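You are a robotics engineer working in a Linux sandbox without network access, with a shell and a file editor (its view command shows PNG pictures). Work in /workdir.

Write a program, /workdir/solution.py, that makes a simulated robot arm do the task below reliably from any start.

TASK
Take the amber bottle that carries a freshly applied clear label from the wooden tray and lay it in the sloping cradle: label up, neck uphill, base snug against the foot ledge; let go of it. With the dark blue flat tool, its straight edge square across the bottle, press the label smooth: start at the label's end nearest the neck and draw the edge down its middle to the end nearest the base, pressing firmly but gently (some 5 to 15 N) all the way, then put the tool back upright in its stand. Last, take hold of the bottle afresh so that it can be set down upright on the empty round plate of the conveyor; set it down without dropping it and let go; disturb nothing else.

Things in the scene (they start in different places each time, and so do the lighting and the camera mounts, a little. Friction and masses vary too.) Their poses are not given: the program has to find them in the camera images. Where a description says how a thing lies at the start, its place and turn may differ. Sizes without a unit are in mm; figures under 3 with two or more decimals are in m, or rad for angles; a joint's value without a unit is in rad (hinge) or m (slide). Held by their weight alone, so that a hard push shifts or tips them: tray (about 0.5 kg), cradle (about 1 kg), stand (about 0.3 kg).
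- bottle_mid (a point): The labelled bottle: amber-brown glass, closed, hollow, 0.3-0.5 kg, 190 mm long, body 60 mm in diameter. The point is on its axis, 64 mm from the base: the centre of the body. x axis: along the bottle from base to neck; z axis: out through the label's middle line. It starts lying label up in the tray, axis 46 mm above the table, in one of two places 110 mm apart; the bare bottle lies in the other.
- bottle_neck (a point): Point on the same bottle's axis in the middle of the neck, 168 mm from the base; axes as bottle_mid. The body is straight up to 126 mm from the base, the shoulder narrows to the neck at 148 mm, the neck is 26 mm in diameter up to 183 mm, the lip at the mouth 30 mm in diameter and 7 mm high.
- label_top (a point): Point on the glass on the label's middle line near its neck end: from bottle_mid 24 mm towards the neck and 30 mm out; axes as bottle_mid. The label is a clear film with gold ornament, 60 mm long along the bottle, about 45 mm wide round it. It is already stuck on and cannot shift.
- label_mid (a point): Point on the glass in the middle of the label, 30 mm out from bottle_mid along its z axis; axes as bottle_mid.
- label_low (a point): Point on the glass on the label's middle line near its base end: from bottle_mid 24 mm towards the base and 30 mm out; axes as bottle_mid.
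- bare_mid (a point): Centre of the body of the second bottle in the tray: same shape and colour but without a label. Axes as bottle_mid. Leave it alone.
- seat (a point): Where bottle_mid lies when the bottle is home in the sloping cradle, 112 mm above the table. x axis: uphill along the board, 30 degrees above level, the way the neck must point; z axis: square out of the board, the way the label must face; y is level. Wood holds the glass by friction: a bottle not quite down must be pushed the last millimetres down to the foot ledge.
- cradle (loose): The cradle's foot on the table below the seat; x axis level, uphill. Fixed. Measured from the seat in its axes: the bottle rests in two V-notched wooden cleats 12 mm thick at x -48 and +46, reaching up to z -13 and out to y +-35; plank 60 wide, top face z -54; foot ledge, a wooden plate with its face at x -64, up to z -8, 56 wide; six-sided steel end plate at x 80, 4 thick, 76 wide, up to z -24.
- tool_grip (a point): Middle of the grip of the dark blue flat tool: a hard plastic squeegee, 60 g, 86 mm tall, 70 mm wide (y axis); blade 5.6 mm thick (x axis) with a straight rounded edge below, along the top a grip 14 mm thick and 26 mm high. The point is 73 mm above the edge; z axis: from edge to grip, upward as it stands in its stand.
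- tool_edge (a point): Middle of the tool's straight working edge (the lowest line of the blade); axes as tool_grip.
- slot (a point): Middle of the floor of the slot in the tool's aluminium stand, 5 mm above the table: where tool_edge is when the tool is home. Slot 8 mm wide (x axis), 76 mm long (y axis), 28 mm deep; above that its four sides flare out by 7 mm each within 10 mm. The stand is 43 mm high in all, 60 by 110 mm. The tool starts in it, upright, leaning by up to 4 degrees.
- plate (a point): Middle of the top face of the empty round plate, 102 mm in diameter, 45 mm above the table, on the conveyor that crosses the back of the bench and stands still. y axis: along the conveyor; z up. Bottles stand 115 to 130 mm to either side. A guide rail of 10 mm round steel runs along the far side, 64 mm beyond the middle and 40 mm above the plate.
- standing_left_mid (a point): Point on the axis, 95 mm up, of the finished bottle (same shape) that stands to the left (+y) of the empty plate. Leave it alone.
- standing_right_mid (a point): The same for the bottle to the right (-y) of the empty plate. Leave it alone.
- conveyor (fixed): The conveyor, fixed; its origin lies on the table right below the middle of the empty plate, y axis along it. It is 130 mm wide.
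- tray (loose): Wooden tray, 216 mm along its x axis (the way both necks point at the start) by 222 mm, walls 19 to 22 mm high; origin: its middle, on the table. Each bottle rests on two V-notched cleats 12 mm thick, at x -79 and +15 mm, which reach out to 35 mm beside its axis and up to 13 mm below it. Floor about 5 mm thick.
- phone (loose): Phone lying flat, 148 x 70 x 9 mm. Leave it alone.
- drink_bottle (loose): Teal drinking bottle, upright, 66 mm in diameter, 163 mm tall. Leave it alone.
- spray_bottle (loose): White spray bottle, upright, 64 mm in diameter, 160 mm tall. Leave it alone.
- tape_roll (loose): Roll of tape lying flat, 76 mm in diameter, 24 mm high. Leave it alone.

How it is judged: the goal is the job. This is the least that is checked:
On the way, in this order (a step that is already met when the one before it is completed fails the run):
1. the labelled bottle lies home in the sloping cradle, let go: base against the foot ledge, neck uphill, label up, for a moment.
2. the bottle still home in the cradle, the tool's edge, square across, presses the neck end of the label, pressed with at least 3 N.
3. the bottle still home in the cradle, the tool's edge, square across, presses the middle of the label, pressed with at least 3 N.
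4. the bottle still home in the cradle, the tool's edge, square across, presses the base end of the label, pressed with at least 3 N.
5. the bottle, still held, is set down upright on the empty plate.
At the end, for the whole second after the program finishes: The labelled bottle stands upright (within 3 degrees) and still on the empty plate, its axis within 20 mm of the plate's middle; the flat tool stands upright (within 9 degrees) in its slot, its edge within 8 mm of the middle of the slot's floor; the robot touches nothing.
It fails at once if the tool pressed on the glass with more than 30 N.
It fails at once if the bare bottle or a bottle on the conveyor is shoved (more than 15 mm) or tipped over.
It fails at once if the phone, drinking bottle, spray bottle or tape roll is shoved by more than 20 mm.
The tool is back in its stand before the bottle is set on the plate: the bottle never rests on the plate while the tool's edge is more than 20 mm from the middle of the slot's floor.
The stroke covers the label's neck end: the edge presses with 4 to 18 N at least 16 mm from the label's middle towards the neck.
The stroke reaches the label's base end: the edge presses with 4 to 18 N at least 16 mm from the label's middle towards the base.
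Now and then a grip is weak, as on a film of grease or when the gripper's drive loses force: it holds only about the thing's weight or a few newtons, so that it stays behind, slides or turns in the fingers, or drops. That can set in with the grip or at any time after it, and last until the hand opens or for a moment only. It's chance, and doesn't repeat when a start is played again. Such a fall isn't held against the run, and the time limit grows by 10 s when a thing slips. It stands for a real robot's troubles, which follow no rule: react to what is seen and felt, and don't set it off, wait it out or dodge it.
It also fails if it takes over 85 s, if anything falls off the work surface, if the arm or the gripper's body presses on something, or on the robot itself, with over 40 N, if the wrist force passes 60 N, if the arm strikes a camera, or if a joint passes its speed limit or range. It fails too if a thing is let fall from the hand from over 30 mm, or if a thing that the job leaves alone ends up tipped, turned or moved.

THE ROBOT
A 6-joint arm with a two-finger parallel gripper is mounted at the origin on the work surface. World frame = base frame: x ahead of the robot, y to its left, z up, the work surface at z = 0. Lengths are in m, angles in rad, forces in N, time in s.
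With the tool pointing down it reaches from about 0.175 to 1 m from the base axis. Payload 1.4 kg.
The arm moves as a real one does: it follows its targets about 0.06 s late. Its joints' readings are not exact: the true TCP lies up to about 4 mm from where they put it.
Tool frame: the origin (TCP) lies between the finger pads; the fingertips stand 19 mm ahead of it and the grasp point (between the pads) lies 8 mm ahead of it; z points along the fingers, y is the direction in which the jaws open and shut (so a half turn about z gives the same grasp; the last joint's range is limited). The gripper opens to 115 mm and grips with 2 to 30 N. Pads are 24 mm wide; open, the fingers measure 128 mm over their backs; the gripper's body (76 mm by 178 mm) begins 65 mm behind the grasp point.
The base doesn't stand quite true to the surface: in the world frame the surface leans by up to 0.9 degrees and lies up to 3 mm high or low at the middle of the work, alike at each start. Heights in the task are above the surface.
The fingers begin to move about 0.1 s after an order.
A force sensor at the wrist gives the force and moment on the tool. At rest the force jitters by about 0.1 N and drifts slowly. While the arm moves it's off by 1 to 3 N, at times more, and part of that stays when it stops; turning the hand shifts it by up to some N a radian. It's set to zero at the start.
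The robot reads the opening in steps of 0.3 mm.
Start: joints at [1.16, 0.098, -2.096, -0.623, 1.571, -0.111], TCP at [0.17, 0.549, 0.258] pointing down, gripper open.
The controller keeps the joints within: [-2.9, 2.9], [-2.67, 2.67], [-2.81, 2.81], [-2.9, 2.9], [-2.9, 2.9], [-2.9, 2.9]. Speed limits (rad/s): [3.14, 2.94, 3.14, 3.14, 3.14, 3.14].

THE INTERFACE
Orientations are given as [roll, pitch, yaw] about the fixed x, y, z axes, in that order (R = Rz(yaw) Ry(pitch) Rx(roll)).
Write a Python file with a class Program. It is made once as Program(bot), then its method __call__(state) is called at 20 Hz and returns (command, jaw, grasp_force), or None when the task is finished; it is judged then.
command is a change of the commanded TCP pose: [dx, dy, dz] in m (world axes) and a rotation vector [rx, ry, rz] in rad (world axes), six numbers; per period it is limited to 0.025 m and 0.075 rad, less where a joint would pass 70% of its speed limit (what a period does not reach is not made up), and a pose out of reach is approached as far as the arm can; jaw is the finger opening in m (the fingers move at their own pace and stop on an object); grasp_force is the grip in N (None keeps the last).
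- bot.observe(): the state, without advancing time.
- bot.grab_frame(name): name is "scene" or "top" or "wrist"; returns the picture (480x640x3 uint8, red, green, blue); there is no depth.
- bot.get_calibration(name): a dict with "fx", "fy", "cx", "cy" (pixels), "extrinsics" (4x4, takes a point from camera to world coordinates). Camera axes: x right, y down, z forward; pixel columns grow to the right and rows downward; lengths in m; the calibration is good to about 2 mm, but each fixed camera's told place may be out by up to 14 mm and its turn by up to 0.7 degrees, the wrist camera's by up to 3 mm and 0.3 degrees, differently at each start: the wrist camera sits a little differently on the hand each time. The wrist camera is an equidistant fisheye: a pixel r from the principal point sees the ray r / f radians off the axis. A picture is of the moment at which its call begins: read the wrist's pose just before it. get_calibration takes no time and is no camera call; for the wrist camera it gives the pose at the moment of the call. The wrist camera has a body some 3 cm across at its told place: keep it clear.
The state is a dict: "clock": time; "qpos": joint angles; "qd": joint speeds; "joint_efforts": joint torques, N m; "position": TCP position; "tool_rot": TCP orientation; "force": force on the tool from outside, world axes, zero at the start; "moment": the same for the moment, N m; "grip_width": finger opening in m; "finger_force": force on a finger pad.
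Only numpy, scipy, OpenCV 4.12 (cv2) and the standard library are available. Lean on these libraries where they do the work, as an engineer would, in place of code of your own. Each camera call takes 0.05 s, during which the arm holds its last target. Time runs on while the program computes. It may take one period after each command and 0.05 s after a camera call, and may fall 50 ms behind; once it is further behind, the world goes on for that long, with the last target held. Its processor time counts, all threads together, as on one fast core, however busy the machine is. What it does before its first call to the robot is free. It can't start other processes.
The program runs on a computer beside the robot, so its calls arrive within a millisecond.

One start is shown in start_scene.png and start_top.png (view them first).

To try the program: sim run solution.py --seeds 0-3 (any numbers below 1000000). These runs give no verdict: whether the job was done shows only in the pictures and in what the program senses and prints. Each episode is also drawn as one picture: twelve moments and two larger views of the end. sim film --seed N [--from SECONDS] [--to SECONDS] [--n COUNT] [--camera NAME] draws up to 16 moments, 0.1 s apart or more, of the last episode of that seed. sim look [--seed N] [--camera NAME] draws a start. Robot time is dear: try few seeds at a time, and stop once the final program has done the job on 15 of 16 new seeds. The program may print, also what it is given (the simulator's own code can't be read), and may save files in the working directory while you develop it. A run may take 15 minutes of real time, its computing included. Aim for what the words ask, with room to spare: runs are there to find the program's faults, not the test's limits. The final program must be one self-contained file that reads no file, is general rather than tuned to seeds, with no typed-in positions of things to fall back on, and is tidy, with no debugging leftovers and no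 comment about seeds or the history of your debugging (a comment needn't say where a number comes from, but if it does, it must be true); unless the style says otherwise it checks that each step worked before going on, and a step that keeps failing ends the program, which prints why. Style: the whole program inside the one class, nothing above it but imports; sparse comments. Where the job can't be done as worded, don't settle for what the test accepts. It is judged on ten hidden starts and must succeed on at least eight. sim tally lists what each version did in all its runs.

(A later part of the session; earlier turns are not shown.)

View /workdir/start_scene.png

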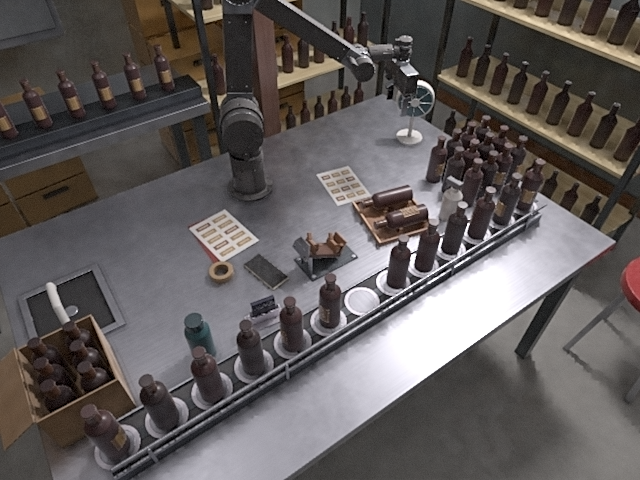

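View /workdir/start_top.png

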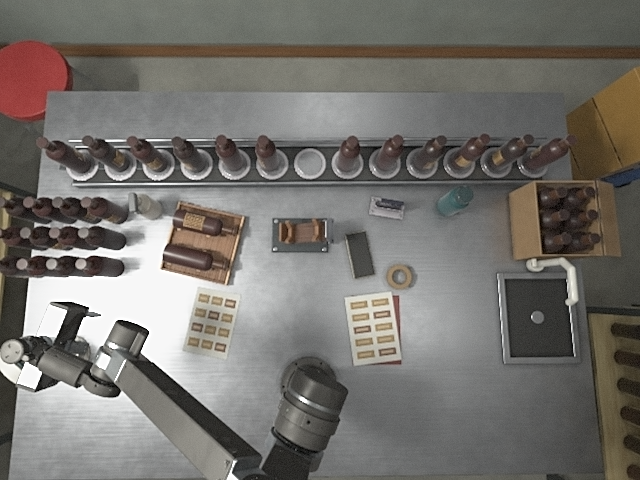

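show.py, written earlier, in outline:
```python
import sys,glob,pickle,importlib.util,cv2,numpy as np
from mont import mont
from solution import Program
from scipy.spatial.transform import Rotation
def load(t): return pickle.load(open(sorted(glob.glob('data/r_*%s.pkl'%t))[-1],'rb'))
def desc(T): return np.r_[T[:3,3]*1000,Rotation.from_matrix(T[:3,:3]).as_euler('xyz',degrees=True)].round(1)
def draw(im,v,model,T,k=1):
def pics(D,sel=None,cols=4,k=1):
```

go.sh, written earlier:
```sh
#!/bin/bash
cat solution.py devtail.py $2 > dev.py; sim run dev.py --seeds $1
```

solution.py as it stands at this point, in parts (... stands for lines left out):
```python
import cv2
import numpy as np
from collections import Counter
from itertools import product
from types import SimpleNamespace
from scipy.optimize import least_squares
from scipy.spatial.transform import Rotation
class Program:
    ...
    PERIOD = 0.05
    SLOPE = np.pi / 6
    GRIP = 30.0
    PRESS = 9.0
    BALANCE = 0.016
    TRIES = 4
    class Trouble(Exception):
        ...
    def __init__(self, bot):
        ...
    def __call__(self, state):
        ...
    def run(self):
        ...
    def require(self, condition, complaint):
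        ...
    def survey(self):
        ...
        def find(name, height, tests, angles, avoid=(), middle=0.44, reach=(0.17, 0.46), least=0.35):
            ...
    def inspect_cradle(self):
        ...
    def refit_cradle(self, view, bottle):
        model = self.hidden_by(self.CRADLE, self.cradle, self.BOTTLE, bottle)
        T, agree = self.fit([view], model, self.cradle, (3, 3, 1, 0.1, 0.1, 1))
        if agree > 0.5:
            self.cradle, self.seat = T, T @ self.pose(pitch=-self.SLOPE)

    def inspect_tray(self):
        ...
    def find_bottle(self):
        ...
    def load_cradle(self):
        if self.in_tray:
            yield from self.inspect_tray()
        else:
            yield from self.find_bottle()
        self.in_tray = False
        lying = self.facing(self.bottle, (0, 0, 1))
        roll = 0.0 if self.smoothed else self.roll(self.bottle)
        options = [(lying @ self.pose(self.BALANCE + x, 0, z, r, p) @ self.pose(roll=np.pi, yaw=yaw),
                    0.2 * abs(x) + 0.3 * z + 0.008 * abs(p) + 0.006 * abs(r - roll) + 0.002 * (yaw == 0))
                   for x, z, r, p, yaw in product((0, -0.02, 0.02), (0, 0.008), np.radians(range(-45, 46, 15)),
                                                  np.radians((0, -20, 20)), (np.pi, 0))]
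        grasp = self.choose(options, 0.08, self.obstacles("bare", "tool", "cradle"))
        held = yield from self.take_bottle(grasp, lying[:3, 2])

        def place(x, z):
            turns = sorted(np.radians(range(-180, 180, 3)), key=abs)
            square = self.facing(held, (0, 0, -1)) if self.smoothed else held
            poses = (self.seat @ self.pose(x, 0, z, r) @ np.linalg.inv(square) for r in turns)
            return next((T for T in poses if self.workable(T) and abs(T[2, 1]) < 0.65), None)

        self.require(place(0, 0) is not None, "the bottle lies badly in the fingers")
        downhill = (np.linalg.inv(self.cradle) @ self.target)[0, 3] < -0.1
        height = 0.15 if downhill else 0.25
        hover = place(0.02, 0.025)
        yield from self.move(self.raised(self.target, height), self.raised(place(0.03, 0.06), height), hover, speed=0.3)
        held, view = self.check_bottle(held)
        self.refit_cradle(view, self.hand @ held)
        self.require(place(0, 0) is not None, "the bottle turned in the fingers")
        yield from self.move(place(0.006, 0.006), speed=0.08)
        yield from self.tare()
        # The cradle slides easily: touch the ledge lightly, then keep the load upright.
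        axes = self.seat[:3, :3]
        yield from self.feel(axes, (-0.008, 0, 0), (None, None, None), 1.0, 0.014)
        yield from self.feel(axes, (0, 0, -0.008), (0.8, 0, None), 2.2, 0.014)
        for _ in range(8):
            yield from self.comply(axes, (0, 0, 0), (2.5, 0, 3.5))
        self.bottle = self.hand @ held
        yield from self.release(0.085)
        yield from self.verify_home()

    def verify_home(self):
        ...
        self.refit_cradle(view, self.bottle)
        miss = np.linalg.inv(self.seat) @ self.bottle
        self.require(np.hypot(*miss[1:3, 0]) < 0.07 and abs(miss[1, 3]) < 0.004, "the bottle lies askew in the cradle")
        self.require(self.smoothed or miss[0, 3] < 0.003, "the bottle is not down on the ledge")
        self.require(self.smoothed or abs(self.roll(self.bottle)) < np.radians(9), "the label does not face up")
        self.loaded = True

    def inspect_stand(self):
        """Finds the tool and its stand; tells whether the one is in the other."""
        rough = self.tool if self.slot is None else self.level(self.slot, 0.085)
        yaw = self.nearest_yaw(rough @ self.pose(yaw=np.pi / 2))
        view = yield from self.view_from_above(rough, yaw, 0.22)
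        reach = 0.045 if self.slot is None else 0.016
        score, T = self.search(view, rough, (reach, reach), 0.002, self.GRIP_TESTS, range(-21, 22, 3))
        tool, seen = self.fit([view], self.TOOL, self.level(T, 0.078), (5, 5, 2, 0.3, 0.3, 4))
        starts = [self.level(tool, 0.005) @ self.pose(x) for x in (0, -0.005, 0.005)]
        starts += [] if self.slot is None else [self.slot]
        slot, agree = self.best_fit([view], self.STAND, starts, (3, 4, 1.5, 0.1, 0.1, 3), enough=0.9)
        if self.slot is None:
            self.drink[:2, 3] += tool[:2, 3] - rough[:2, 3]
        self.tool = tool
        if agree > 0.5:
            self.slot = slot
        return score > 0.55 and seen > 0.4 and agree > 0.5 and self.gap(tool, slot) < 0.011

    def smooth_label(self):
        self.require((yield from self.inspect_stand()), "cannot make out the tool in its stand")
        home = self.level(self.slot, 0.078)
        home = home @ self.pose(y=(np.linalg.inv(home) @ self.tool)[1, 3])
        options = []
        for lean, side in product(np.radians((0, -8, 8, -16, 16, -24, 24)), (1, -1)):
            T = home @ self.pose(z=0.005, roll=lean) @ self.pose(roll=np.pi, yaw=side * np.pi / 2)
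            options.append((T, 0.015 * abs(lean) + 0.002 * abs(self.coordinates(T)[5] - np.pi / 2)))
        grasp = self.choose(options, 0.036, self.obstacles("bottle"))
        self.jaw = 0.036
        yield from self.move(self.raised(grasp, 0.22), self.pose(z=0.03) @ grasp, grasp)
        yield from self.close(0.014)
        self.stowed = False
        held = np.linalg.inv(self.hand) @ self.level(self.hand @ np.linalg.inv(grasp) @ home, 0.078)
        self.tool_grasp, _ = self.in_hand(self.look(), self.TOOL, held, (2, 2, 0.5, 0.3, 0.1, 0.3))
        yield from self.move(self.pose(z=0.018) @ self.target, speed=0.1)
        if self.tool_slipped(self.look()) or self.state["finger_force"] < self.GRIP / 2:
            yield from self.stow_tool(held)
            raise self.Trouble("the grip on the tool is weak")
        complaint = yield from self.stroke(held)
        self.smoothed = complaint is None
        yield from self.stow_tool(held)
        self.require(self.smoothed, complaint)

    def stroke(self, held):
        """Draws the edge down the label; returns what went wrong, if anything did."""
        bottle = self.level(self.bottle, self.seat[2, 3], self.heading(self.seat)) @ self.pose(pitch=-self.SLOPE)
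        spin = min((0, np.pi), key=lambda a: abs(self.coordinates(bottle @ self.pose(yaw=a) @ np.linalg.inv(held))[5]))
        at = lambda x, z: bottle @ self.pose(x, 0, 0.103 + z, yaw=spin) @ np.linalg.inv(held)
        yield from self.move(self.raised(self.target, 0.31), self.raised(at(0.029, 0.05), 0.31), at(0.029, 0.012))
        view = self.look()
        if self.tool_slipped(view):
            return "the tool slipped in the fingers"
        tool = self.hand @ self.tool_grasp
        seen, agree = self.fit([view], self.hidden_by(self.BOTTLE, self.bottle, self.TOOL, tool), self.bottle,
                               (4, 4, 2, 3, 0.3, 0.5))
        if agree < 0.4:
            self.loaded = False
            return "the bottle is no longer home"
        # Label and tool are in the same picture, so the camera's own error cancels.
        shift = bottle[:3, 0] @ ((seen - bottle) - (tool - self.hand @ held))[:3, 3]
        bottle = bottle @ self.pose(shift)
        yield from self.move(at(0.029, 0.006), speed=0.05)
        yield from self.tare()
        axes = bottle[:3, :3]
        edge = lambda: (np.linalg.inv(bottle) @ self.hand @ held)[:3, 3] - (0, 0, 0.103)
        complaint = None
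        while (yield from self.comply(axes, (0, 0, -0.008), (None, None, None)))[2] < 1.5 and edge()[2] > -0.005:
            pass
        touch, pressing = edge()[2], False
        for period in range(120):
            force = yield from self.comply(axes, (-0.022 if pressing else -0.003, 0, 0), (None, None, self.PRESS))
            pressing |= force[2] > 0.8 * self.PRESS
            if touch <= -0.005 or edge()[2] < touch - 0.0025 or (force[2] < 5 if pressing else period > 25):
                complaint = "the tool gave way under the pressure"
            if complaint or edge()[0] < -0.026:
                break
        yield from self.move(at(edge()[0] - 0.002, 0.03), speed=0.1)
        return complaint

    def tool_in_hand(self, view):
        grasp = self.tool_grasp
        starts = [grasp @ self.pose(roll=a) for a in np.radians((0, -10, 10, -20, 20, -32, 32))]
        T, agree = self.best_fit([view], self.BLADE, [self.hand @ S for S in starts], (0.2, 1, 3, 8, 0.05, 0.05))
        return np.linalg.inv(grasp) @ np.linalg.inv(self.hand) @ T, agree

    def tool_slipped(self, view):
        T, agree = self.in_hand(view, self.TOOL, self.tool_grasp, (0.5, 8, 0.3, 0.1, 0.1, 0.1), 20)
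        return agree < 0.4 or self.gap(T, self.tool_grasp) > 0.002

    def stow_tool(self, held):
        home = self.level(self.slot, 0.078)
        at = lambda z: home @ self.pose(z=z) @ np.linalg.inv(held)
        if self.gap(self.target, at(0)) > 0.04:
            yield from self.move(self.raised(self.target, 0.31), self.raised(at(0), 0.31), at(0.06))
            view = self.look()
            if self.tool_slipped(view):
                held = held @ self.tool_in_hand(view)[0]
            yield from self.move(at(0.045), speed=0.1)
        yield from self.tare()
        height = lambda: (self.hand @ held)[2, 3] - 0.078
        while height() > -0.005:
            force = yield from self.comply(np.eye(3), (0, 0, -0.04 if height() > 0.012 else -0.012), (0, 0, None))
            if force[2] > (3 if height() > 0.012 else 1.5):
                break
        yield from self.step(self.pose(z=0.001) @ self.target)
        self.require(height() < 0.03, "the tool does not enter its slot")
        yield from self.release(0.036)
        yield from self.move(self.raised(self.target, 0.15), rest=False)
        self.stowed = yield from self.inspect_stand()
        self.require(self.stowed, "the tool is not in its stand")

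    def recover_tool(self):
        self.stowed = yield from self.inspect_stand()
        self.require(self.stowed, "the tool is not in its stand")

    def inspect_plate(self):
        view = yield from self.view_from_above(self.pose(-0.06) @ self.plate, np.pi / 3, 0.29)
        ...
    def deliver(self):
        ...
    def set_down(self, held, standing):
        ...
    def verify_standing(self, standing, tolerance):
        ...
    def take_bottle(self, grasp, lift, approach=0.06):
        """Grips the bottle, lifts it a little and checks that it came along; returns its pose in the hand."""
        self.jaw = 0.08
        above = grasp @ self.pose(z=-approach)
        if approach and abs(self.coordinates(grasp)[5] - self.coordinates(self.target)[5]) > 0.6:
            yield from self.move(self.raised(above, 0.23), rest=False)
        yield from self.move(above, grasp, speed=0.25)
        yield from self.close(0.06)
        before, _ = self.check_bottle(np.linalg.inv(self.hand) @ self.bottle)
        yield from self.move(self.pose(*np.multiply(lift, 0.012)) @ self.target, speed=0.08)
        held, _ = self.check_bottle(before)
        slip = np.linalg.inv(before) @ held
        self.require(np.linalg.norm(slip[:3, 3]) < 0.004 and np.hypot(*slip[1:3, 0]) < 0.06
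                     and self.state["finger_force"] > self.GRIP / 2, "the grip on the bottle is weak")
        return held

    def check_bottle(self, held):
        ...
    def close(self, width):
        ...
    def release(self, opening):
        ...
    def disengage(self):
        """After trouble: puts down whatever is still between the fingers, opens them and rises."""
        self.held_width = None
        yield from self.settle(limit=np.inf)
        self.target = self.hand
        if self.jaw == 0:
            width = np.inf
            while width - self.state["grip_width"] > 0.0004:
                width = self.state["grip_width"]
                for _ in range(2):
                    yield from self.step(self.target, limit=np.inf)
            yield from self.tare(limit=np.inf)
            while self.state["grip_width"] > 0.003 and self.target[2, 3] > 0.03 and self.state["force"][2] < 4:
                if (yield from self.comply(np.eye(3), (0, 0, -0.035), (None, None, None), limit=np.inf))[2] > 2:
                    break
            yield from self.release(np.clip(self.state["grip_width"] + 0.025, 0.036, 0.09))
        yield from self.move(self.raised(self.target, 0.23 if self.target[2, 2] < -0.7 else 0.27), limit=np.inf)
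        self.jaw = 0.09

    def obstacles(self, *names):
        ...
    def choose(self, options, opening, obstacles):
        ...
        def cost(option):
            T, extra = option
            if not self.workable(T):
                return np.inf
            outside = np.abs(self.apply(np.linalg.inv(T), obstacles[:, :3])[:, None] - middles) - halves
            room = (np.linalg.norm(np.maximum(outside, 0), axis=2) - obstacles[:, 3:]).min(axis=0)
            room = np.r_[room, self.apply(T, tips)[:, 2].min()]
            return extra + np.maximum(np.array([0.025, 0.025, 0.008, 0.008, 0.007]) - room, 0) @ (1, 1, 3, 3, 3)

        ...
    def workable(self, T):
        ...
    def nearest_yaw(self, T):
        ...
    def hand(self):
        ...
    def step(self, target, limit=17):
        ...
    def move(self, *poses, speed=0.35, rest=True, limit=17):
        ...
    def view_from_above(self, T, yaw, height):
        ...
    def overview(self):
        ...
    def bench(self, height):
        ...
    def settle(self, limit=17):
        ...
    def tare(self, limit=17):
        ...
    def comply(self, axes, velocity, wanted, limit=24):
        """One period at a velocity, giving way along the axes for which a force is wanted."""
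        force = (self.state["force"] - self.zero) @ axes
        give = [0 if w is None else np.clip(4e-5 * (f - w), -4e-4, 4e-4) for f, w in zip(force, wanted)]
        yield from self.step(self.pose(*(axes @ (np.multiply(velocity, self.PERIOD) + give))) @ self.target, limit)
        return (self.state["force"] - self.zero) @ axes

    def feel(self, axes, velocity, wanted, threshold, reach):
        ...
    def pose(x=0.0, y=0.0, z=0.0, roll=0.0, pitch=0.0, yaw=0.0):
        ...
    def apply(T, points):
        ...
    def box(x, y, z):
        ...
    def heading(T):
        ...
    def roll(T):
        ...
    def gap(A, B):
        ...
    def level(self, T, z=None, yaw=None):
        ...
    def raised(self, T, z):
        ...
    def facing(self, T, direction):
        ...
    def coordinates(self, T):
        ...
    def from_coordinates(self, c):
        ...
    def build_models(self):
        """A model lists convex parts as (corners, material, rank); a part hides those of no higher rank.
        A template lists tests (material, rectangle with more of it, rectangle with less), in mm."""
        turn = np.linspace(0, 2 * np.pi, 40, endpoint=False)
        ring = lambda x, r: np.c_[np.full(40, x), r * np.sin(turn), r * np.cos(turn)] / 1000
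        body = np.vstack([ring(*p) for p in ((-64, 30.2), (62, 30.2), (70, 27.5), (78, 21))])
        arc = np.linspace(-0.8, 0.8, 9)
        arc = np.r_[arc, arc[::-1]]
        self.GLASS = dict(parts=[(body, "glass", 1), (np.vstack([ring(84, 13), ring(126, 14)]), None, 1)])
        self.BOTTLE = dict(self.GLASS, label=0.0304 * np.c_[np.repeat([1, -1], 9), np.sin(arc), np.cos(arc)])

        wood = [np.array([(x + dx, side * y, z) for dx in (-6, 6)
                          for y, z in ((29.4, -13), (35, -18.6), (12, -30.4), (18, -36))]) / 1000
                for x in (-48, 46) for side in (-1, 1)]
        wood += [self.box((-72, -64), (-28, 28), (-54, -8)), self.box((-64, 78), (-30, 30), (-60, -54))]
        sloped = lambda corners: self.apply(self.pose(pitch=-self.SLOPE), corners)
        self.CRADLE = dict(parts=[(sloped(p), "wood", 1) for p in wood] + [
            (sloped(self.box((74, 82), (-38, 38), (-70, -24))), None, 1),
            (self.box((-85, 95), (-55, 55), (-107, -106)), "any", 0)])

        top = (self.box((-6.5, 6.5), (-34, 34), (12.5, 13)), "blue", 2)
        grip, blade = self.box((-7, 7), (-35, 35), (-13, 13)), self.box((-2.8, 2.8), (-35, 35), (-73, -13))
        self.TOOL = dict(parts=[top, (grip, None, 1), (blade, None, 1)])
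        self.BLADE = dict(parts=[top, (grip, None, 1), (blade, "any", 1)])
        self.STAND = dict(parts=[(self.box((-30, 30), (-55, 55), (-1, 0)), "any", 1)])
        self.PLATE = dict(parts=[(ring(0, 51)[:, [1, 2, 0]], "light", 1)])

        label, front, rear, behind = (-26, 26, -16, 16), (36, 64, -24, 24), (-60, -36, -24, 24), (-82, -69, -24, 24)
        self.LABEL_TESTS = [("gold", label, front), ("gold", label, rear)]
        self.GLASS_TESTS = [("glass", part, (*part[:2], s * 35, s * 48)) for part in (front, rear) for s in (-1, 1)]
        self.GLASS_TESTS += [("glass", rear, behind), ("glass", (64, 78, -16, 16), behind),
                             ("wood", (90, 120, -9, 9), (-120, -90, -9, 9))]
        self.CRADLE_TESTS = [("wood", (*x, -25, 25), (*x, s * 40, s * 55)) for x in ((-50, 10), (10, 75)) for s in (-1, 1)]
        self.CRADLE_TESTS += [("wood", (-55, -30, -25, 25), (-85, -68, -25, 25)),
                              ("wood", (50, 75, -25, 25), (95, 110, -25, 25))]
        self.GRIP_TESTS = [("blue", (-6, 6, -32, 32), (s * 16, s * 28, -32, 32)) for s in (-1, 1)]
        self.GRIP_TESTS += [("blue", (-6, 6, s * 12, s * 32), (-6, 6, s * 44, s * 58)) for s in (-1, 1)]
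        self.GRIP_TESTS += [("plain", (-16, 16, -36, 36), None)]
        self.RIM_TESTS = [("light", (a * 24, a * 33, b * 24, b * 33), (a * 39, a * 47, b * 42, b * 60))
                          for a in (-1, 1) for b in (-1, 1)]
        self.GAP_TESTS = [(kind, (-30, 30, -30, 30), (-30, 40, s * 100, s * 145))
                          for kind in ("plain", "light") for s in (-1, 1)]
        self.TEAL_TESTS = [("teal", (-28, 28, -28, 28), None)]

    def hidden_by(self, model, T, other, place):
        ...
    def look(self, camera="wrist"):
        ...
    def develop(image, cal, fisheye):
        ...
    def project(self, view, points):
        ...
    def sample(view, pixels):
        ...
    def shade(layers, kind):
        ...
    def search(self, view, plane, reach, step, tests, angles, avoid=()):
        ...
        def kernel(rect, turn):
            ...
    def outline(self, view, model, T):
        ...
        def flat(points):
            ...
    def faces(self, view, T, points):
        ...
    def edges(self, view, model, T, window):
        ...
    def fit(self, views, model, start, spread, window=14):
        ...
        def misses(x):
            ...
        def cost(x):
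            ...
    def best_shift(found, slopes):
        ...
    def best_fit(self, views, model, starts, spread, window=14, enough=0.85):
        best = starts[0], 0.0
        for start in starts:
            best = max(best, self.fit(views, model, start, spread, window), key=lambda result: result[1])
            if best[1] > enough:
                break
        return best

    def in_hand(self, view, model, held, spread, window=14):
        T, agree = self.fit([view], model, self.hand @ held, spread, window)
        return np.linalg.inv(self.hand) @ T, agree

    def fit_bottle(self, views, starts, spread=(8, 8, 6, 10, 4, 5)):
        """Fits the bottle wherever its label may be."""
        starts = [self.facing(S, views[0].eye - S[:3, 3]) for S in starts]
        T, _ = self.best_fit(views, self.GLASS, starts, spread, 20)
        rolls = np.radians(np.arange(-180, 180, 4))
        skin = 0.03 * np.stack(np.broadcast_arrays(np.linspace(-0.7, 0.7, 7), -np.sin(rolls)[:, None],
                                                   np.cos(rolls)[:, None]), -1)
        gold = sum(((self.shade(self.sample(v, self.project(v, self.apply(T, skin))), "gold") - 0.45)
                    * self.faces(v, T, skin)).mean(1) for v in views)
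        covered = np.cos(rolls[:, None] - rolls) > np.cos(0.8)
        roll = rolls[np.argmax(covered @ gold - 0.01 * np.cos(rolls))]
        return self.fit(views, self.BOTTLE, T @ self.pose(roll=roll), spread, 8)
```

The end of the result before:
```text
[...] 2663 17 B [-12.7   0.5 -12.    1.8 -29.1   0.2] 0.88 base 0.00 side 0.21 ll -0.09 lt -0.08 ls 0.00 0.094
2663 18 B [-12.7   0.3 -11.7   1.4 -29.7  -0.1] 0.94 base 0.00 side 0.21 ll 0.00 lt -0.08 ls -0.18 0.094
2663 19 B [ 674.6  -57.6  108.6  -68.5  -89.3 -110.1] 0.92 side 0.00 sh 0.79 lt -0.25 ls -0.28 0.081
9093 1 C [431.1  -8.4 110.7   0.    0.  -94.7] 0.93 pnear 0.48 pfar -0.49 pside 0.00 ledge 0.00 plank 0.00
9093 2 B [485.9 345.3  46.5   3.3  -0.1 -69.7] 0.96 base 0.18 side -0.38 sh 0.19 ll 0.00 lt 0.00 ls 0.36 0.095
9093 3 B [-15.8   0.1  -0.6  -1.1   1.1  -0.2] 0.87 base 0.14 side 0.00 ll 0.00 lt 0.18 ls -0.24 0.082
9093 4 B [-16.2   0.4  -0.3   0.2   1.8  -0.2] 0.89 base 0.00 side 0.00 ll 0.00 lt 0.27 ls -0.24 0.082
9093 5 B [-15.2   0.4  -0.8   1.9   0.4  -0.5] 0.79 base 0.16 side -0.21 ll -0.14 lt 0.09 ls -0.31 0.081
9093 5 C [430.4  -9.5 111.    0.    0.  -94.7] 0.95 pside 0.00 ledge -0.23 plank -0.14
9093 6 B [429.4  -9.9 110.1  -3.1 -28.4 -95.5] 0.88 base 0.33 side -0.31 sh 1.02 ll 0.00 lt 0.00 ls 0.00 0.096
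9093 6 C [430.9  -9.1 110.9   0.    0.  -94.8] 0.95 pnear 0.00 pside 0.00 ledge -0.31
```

```bash
cd /workdir; cat > t5.py <<'E'
from show import *
tags=['9169','2555','2663','9093']
I=[]
def crop(v,items,txt):
    k=2; im=cv2.resize(v.image,None,fx=k,fy=k,interpolation=cv2.INTER_CUBIC)
    for m,T in items: draw(im,v,m,T,k)
    c=np.int32(P.project(v,items[0][1][:3,3])*k)
    im=cv2.copyMakeBorder(im,400,400,400,400,0)[c[1]+180:c[1]+560,c[0]+300:c[0]+500].copy()
    cv2.putText(im,txt,(5,20),0,.6,(255,255,0),2); I.append(im)
for t in tags:
    D=load(t); done=set(); ref=None
    for name,vs,T0,T,q,clk,model in D['fits']:
        n=vs[0]
        if name!='TOOL' or n in done: continue
        done.add(n); im,cal,fe,st=D['views'][n]; v=P.develop(im,cal,fe); H=P.pose(*st['position'],*st['tool_rot'])
        if st['grip_width']>.02:
            tool,q=P.fit([v],P.TOOL,T0,(4,4,2,.3,.3,3)); S0=P.level(tool,.005)
            S,q2=P.fit([v],P.hidden_by(P.STAND,S0,P.TOOL,tool),S0,(4,3,1.5,.1,.1,2))
            print(t,n,desc(tool),round(q,2),desc(S),round(q2,2)); crop(v,[(P.TOOL,tool),(P.STAND,S)],f'{t}:{n}'); ref=None
        else:
            if ref is None: ref0=np.linalg.inv(H)@T0; 
            tool,q=P.fit([v],P.TOOL,H@ref0,(1.5,5,.3,.1,.1,.3),24); ref=1
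            print(t,n,'hand',desc(np.linalg.inv(H@ref0)@tool),round(q,2)); crop(v,[(P.TOOL,tool)],f'{t}:{n}')
mont(I,10)
E
python3 t5.py
```

View /workdir/m.png

```text
9169 7 [ 545.  -282.7   77.9    0.     0.    28.3] 0.65 [ 545.2 -282.8    4.5    0.     0.    28. ] 1.0
9169 8 hand [ 0.8  5.6 -0.  -0.   0.   0. ] 0.76
9169 9 hand [ 0.9  5.7 -0.  -0.   0.   0. ] 0.81
9169 10 [ 543.2 -285.4   77.9   -0.    -0.    28.2] 0.43 [ 544.6 -283.3    4.6    0.    -0.    27.9] 0.82
9169 11 [ 547.7 -282.5   78.    -0.     0.    30.1] 0.92 [ 545.3 -282.5    4.6   -0.     0.    29.2] 0.84
9169 12 [ 547.4 -282.5   78.    -0.     0.    28.7] 0.85 [ 545.6 -282.5    4.6   -0.     0.    28.6] 0.92
9169 13 hand [ 0.8  7.  -0.  -0.   0.   0. ] 0.8
9169 14 hand [ 0.9  6.9 -0.  -0.   0.   0. ] 0.8
9169 15 [ 547.7 -282.8   77.8   -0.     0.    28.4] 0.88 [ 545.4 -282.6    4.5    0.     0.    28.3] 0.9
9169 16 [ 547.8 -282.8   77.9   -0.     0.    29.2] 0.92 [ 545.6 -282.7    4.5   -0.     0.    28.9] 0.9
9169 17 hand [ 1.1  7.5 -0.  -0.   0.   0. ] 0.75
9169 18 hand [ 0.9  7.3 -0.  -0.   0.   0. ] 0.82
9169 19 [ 542.  -286.1   77.9   -0.    -0.    28.5] 0.82 [ 543.7 -283.5    4.6    0.    -0.    28. ] 0.98
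2555 13 [ 418.9 -315.6   77.9    0.    -0.    -3.7] 0.57 [ 417.1 -314.4    4.5    0.     0.    -3.9] 0.98
2555 14 hand [ 1.2  1.4 -0.  -0.   0.  -0. ] 0.74
2555 15 hand [ 1.1  1.4 -0.  -0.   0.  -0. ] 0.79
2555 16 [ 422.2 -318.    78.     0.     0.    -3.3] 0.77 [ 419.7 -315.1    4.6    0.     0.    -3.5] 0.88
2555 17 [ 421.6 -315.6   77.9   -0.     0.     4. ] 0.37 [ 421.1 -315.5    5.     0.     0.     2.7] 0.57
2555 18 hand [ 1.1  2.1  0.  -0.   0.  -0. ] 0.79
2555 19 hand [ 1.2 -0.2 -0.  -0.   0.  -0. ] 0.77
2555 20 [ 419.7 -315.8   77.9   -0.     0.     4.5] 0.6 [ 420.3 -315.7    5.     0.     0.     3.4] 0.59
2555 21 [ 417.1 -316.7   77.9   -0.    -0.    -1.5] 0.55 [ 420.2 -315.3    4.7    0.     0.    -3.2] 0.92
2555 22 hand [ 1.2  2.5 -0.  -0.   0.  -0. ] 0.78
2555 23 hand [ 3.8  3.5 -0.  -0.   0.  -0. ] 0.83
2555 24 [ 424.1 -316.3   77.9   -0.     0.    -1.9] 0.85 [ 421.8 -315.2    4.5    0.     0.    -2.8] 0.95
2555 25 [ 424.1 -315.3   77.9   -0.     0.    -3. ] 0.54 [ 421.5 -315.     4.5   -0.     0.    -3.5] 0.9
2555 26 hand [ 1.2  2.7 -0.  -0.   0.  -0. ] 0.73
2555 27 hand [ 1.2  2.6 -0.  -0.   0.  -0. ] 0.73
2555 28 [ 421.7 -316.9   77.9   -0.     0.     4.6] 0.58 [ 423.7 -316.6    4.9   -0.    -0.     3.1] 0.55
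2663 7 [ 481.6 -377.1   77.9   -0.     0.   -11.7] 0.75 [ 481.8 -376.2    4.5    0.     0.   -11.7] 0.9
2663 8 hand [ 1.3  2.4 -0.   0.   0.   0. ] 0.77
2663 9 hand [ 1.3  2.4 -0.   0.   0.   0. ] 0.77
2663 10 hand [ 1.2  2.3 -0.   0.   0.   0. ] 0.77
2663 11 hand [ 1.4  2.4 -0.   0.   0.   0. ] 0.77
2663 12 [ 484.  -378.5   77.8   -0.     0.   -11.7] 0.92 [ 482.7 -376.7    4.6    0.     0.   -11.6] 0.9
9093 7 [ 392.4 -264.    78.     0.     0.    11.4] 0.74 [ 393.  -265.1    4.6    0.     0.    11.4] 0.6
9093 8 hand [ 1.1 -2.  -0.   0.   0.   0. ] 0.78
9093 9 hand [ 1.1 -2.  -0.   0.   0.   0. ] 0.8
9093 10 [ 396.3 -263.8   77.9    0.     0.    11.3] 0.78 [ 393.3 -265.4    4.7    0.     0.    11.5] 0.48
9093 11 [ 396.5 -264.2   77.9   -0.     0.    11.1] 0.66 [ 393.2 -265.4    4.7    0.     0.    11.3] 0.5
9093 12 hand [ 1.1  3.6 -0.  -0.   0.   0. ] 0.46
9093 13 hand [ 1.   3.7 -0.  -0.   0.   0. ] 0.46
9093 14 [ 395.5 -263.8   77.8    0.     0.    11.3] 0.79 [ 393.3 -265.4    4.6    0.     0.    11.3] 0.57
9093 15 [ 395.4 -264.    77.9   -0.     0.    11.4] 0.63 [ 393.3 -265.3    4.6   -0.     0.    11.4] 0.48
9093 16 [ 395.3 -263.7   77.8    0.     0.    11.5] 0.76 [ 392.7 -262.7    4.6    0.     0.    11.4] 0.5
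```

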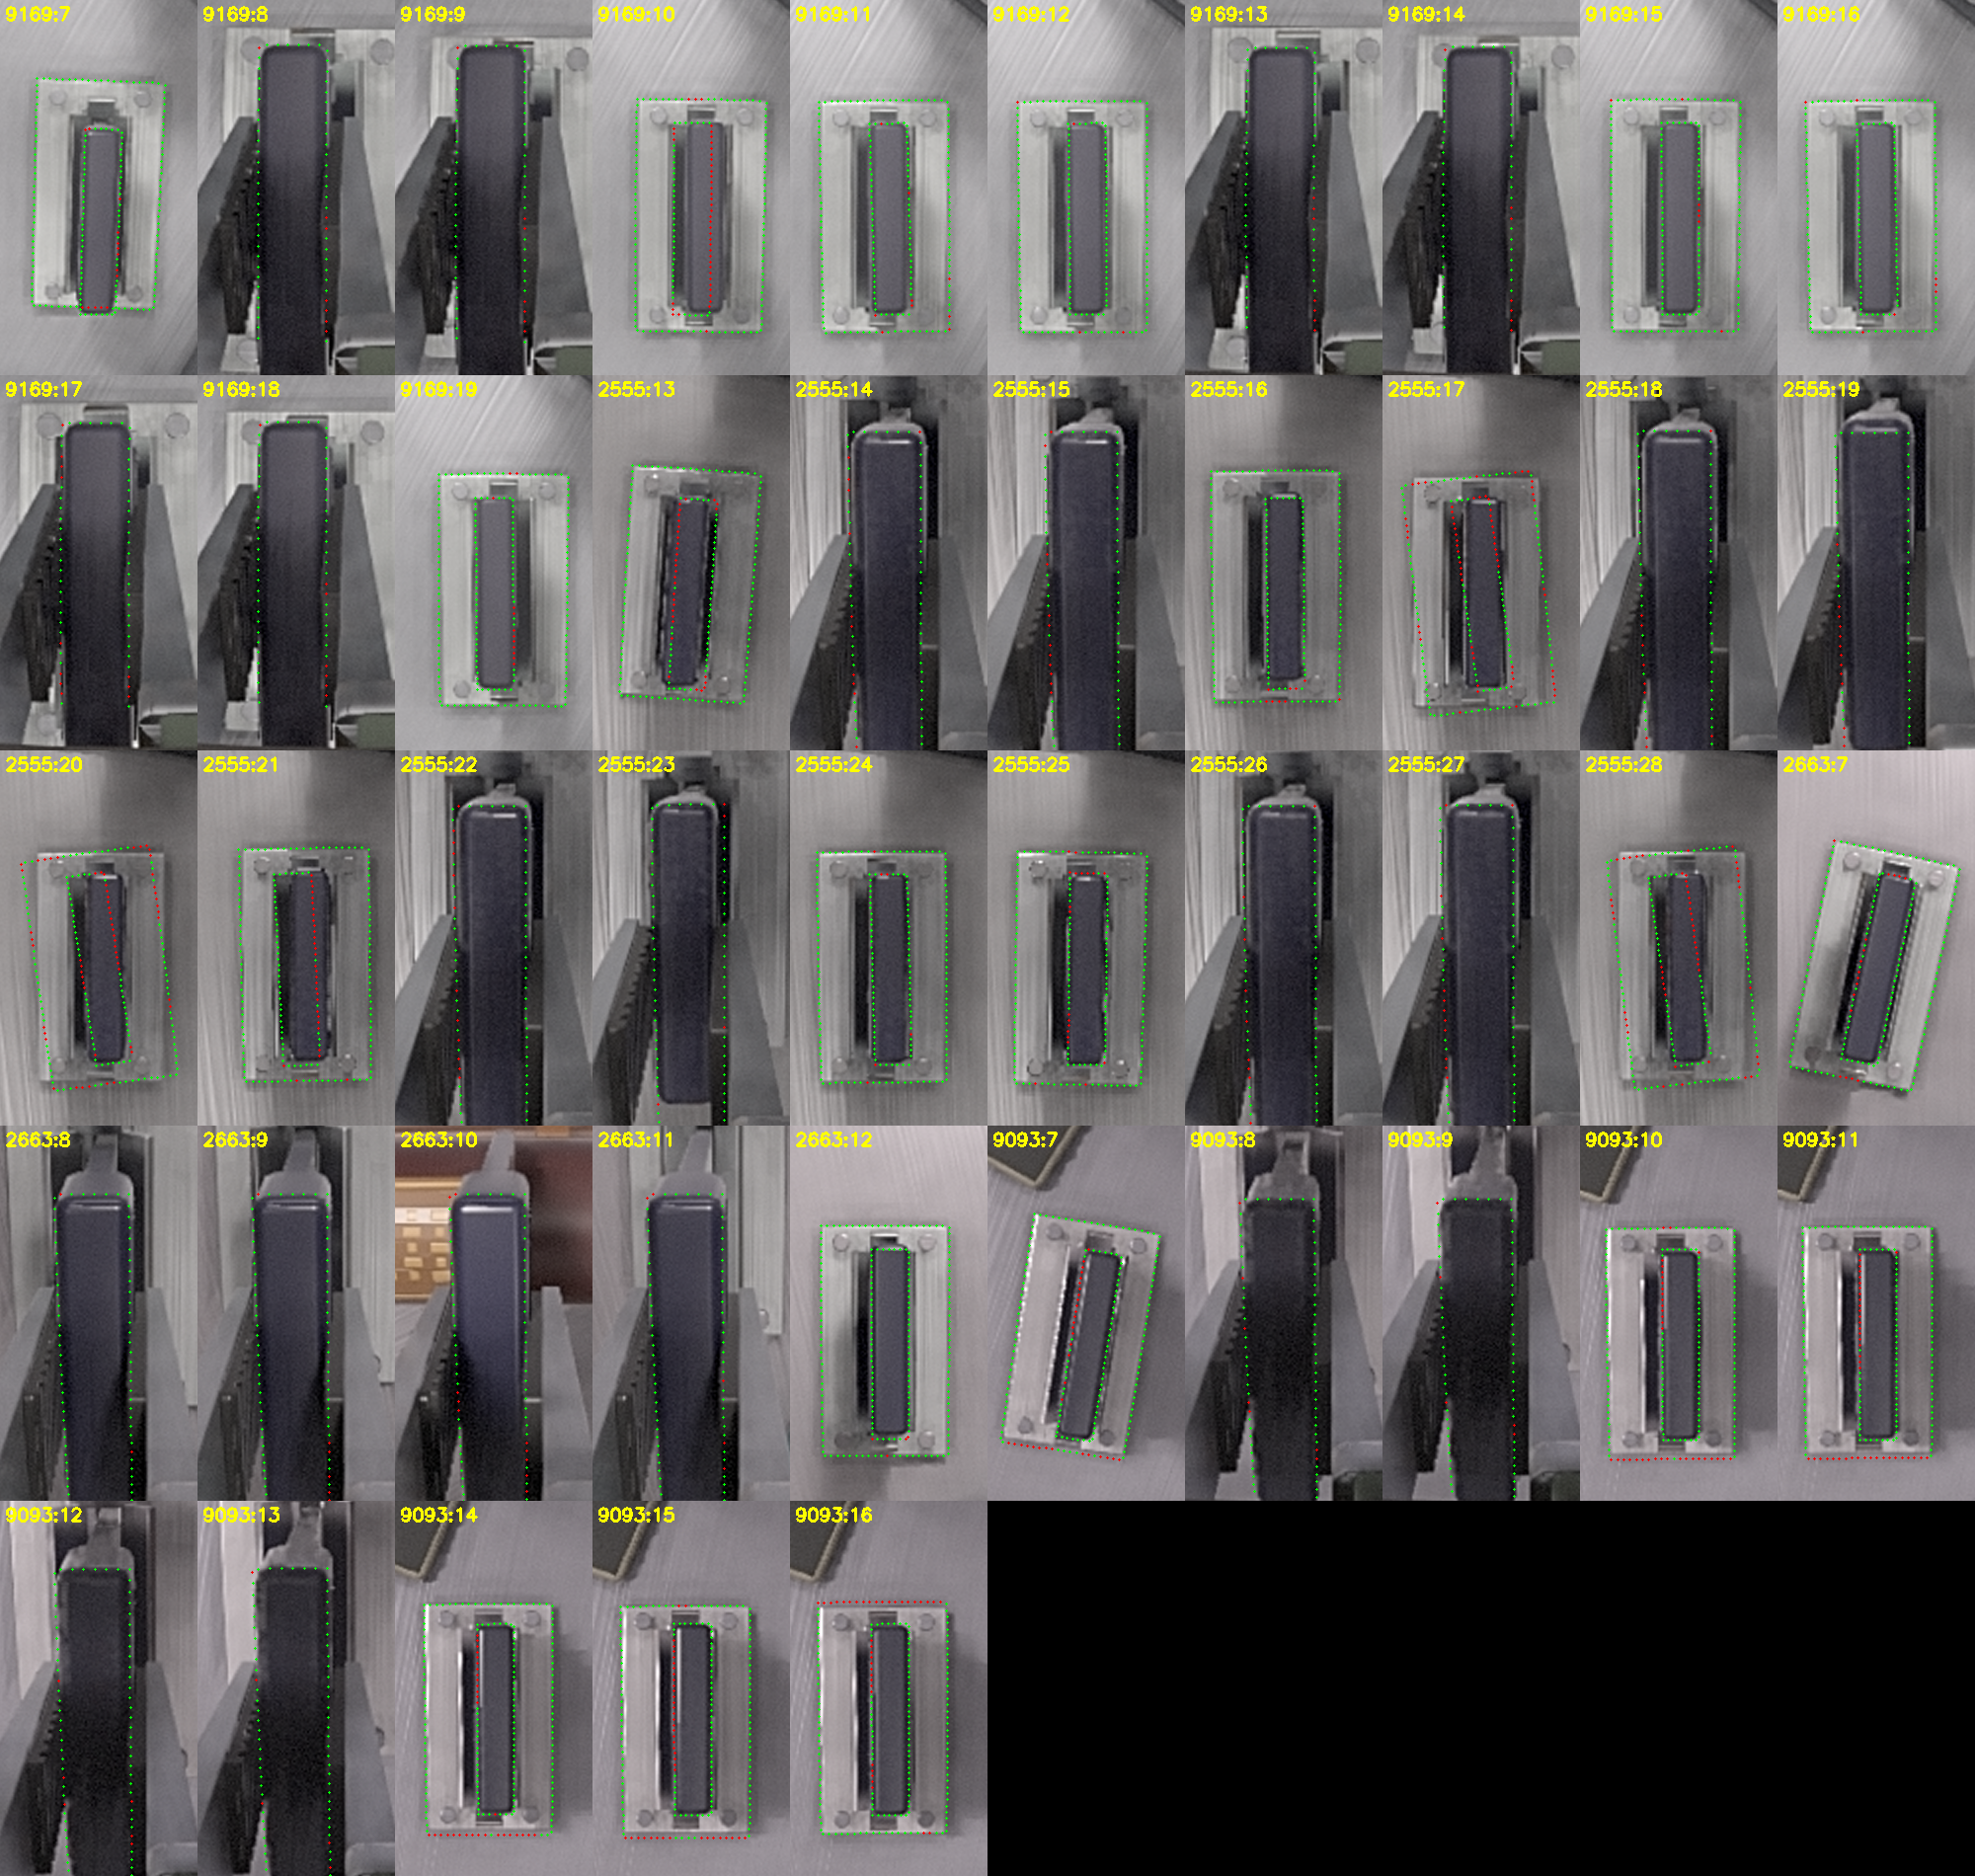

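```bash
cd /workdir; python3 - <<'E'
s=open('solution.py').read()
a=s.index("    def inspect_stand");b=s.index("    def recover_tool")
s=s[:a]+'''    def inspect_stand(self):
        """Finds the tool and its stand; tells whether the one is in the other."""
        rough = self.tool if self.slot is None else self.level(self.slot, 0.085)
        view = yield from self.view_from_above(rough, self.nearest_yaw(rough @ self.pose(yaw=np.pi / 2)), 0.22)
        reach = 0.045 if self.slot is None else 0.02
        score, T = self.search(view, rough, (reach, reach), 0.002, self.GRIP_TESTS, range(-21, 22, 3))
        starts = [self.level(T, 0.005) @ self.pose(yaw=a) for a in (0, -0.1, 0.1)]
        starts = starts if self.slot is None else [self.slot] + starts
        slot, agree = self.best_fit([view], self.STAND, starts, (4, 4, 3, 0.1, 0.1, 3), enough=0.75)
        tool, _ = self.fit([view], self.TOOL, self.level(T, 0.078, self.heading(slot)), (4, 3, 2, 0.3, 0.3, 0.5))
        if score > 0.55 and self.slot is None:
            self.drink[:2, 3] += tool[:2, 3] - rough[:2, 3]
            self.tool = tool
        if agree > 0.4:
            self.slot, self.tool = slot, tool
        return score > 0.55 and agree > 0.4 and self.gap(tool, slot) < 0.011

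    def smooth_label(self):
        self.require((yield from self.inspect_stand()), "cannot make out the tool in its stand")
        home = self.level(self.slot, 0.078)
        home = home @ self.pose(y=np.clip((np.linalg.inv(home) @ self.tool)[1, 3], -0.003, 0.003))
        options = []
        for lean, side in product(np.radians((0, -8, 8, -16, 16, -24, 24)), (1, -1)):
            T = home @ self.pose(z=0.005, roll=lean) @ self.pose(roll=np.pi, yaw=side * np.pi / 2)
            options.append((T, 0.015 * abs(lean) + 0.008 * (self.coordinates(T)[5] < 0)))
        grasp = self.choose(options, 0.036, self.obstacles("bottle"))
        self.jaw = 0.036
        yield from self.move(self.raised(grasp, 0.22), self.pose(z=0.03) @ grasp, grasp)
        yield from self.close(0.014)
        self.stowed = False
        held = np.linalg.inv(self.hand) @ self.level(self.hand @ np.linalg.inv(grasp) @ home, 0.078)
        seen, _ = self.fit([self.look()], self.TOOL, self.hand @ held, (1.5, 5, 0.3, 0.1, 0.1, 0.3), 24)
        self.tool_as_seen = np.linalg.inv(self.hand) @ seen
        self.require(self.state["finger_force"] > self.GRIP / 2, "the grip on the tool is weak")
        complaint = yield from self.stroke(held)
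        self.smoothed = complaint is None
        yield from self.stow_tool(held, slipped=not self.smoothed)
        self.require(self.smoothed, complaint)

    def stroke(self, held):
        """Draws the edge down the label; returns what went wrong, if anything did."""
        bottle = self.level(self.bottle, self.seat[2, 3], self.heading(self.seat)) @ self.pose(pitch=-self.SLOPE)
        spin = min((0, np.pi), key=lambda a: abs(self.coordinates(bottle @ self.pose(yaw=a) @ np.linalg.inv(held))[5]))
        at = lambda x, z: bottle @ self.pose(x, 0, 0.103 + z, yaw=spin) @ np.linalg.inv(held)
        edge = lambda: (np.linalg.inv(bottle) @ self.hand @ held)[:3, 3] - (0, 0, 0.103)
        yield from self.move(self.raised(self.target, 0.31), self.raised(at(0.029, 0.06), 0.31), at(0.029, 0.028))
        tool = self.hand @ self.tool_as_seen
        model = self.hidden_by(self.BOTTLE, self.bottle, self.TOOL, tool)
        seen, agree = self.fit([self.look()], model, self.bottle, (4, 4, 2, 3, 0.3, 0.5))
        if agree < 0.3:
            self.loaded = False
            return "the bottle is no longer home"
        # Label and tool are seen by the same camera, so its own error cancels.
        axes = bottle[:3, :3]
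        bottle = bottle @ self.pose(axes[:, 0] @ (seen - bottle - tool + self.hand @ held)[:3, 3])
        yield from self.tare()
        while edge()[2] > -0.006:
            velocity = (np.clip(2 * (0.029 - edge()[0]), -0.01, 0.01), 0, -0.025 if edge()[2] > 0.009 else -0.008)
            if (yield from self.comply(axes, velocity, (None, None, None)))[2] > 1.8:
                break
        touch, pressing = edge()[2], False
        complaint = None if -0.006 < touch < 0.008 else "the tool has slid in the fingers"
        started = self.state["clock"]
        while not complaint and edge()[0] > -0.026:
            force = yield from self.comply(axes, (-0.022 if pressing else -0.003, 0, 0), (None, None, self.PRESS))
            pressing |= force[2] > 0.8 * self.PRESS
            late = self.state["clock"] - started > (6 if pressing else 1.3)
            if late or edge()[2] < touch - 0.003 or (pressing and force[2] < 5):
                complaint = "the tool gave way under the pressure"
        yield from self.move(at(edge()[0] - 0.002, max(touch, 0) + 0.03), speed=0.12, rest=False)
        return complaint

    def tool_turn(self):
        """How far the tool has turned between the pads."""
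        grasped = self.hand @ self.tool_as_seen
        starts = [grasped @ self.pose(roll=a) for a in np.radians((0, -8, 8, -16, 16, -24, 24, -32, 32))]
        T, agree = self.best_fit([self.look()], self.BLADE, starts, (0.3, 0.7, 2.5, 4, 0.05, 0.05), 8, enough=1)
        return self.roll(np.linalg.inv(grasped) @ T) if agree > 0.4 else 0.0

    def stow_tool(self, held, slipped):
        home = self.level(self.slot, 0.078)
        at = lambda z, turn: home @ self.pose(z=z) @ np.linalg.inv(held @ self.pose(roll=turn))
        height = lambda: (self.hand @ held)[2, 3] - 0.078
        yield from self.move(self.raised(self.target, 0.31), self.raised(at(0, 0), 0.31), at(0.068, 0))
        guess = self.tool_turn() if slipped else 0.0
        for attempt, turn in enumerate((guess, None, guess - 0.25, guess + 0.25)):
            turn = self.tool_turn() if turn is None else turn
            if turn:
                yield from self.move(at(0.068, turn), speed=0.15)
            yield from self.tare()
            while height() > -0.007:
                near = height() < 0.012
                force = yield from self.comply(np.eye(3), (0, 0, -0.012 if near else -0.04), (0, 0, None))
                if force[2] > (1.5 if near else 3):
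                    break
            yield from self.step(self.pose(z=0.0015) @ self.target)
            if height() < 0.024:
                break
            yield from self.move(self.raised(self.target, 0.151), speed=0.15)
        yield from self.release(0.036) if height() < 0.024 else self.disengage()
        yield from self.move(self.raised(self.target, 0.15), rest=False)
        self.stowed = yield from self.inspect_stand()
        self.require(self.stowed, "the tool is not in its stand")

'''+s[b:]
a=s.index("    def in_hand");b=s.index("    def fit_bottle"); s=s[:a]+s[b:]
s=s.replace("self.box((-30, 30), (-55, 55), (-1, 0))","self.box((-29.5, 29.5), (-54.3, 54.3), (-1, 0))")
s=s.replace("(5, 4)):","(5, 6)):")
s=s.replace("np.clip(4e-5 *","np.clip(6e-5 *")
s=s.replace("(-0.008, 0, 0), (None, None, None), 1.0, 0.014)","(-0.006, 0, 0), (None, None, None), 1.0, 0.014)").replace("(0.8, 0, None), 2.2, 0.014)","(1.5, 0, None), 2.4, 0.014)").replace("place(0.006, 0.006)","place(0.005, 0.006)")
s=s.replace("(3, 3, 1, 0.1, 0.1, 1))","(3, 3, 2.5, 0.1, 0.1, 1))")
s=s.replace("np.linalg.norm(slip[:3, 3]) < 0.004 and np.hypot(*slip[1:3, 0]) < 0.06","np.linalg.norm(slip[:3, 3]) < 0.005 and np.hypot(*slip[1:3, 0]) < 0.07")
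s=s.replace('''            best = max(best, self.fit(views, model, start, spread, window), key=lambda result: result[1])
''','''            T, agree = self.fit(views, model, start, spread, window)
            if agree > 1.1 * best[1]:
                best = T, agree
''')
s=s.replace("np.array([0.025, 0.025, 0.008, 0.008, 0.007])","np.array([0.02, 0.015, 0.008, 0.008, 0.007])")
s=s.replace("(0, 0, -0.035), (None, None, None), limit=np.inf))[2] > 2:\n                    break\n","(0, 0, -0.03), (None, None, None), limit=np.inf))[2] > 2:\n                    yield from self.step(self.pose(z=0.003) @ self.target, limit=np.inf)\n                    break\n")
open('solution.py','w').write(s)
E
./go.sh 1,2,4,8 2>&1 || true
```

```text
seed 1: ran (49.52 s, 0.37 s of it while the program computed)
  peaks (forces smoothed over 0.04 s; joint_speed as a share of its limit): {'wrist_N': 9.63, 'joint_speed': 0.62}
  printed:
    Done.
    tag 1799214739830738422
seed 2: ran (49.12 s, 0.37 s of it while the program computed)
  peaks (forces smoothed over 0.04 s; joint_speed as a share of its limit): {'wrist_N': 9.61, 'joint_speed': 0.56}
  printed:
    Done.
    tag 1799214739740595737
seed 4: ran (49.51 s, 0.36 s of it while the program computed)
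  peaks (forces smoothed over 0.04 s; joint_speed as a share of its limit): {'wrist_N': 10.18, 'joint_speed': 0.62}
  printed:
    Done.
    tag 1799214739654493089
seed 8: ran (49.28 s, 0.38 s of it while the program computed)
  peaks (forces smoothed over 0.04 s; joint_speed as a share of its limit): {'wrist_N': 9.45, 'joint_speed': 0.56}
  printed:
    Done.
    tag 1799214739746404336
seed 1 drawn, picture: /workdir/pics/film_14_1.png
seed 2 drawn, picture: /workdir/pics/film_14_2.png
seed 4 drawn, picture: /workdir/pics/film_14_4.png
seed 8 drawn, picture: /workdir/pics/film_14_8.png
4 run
```

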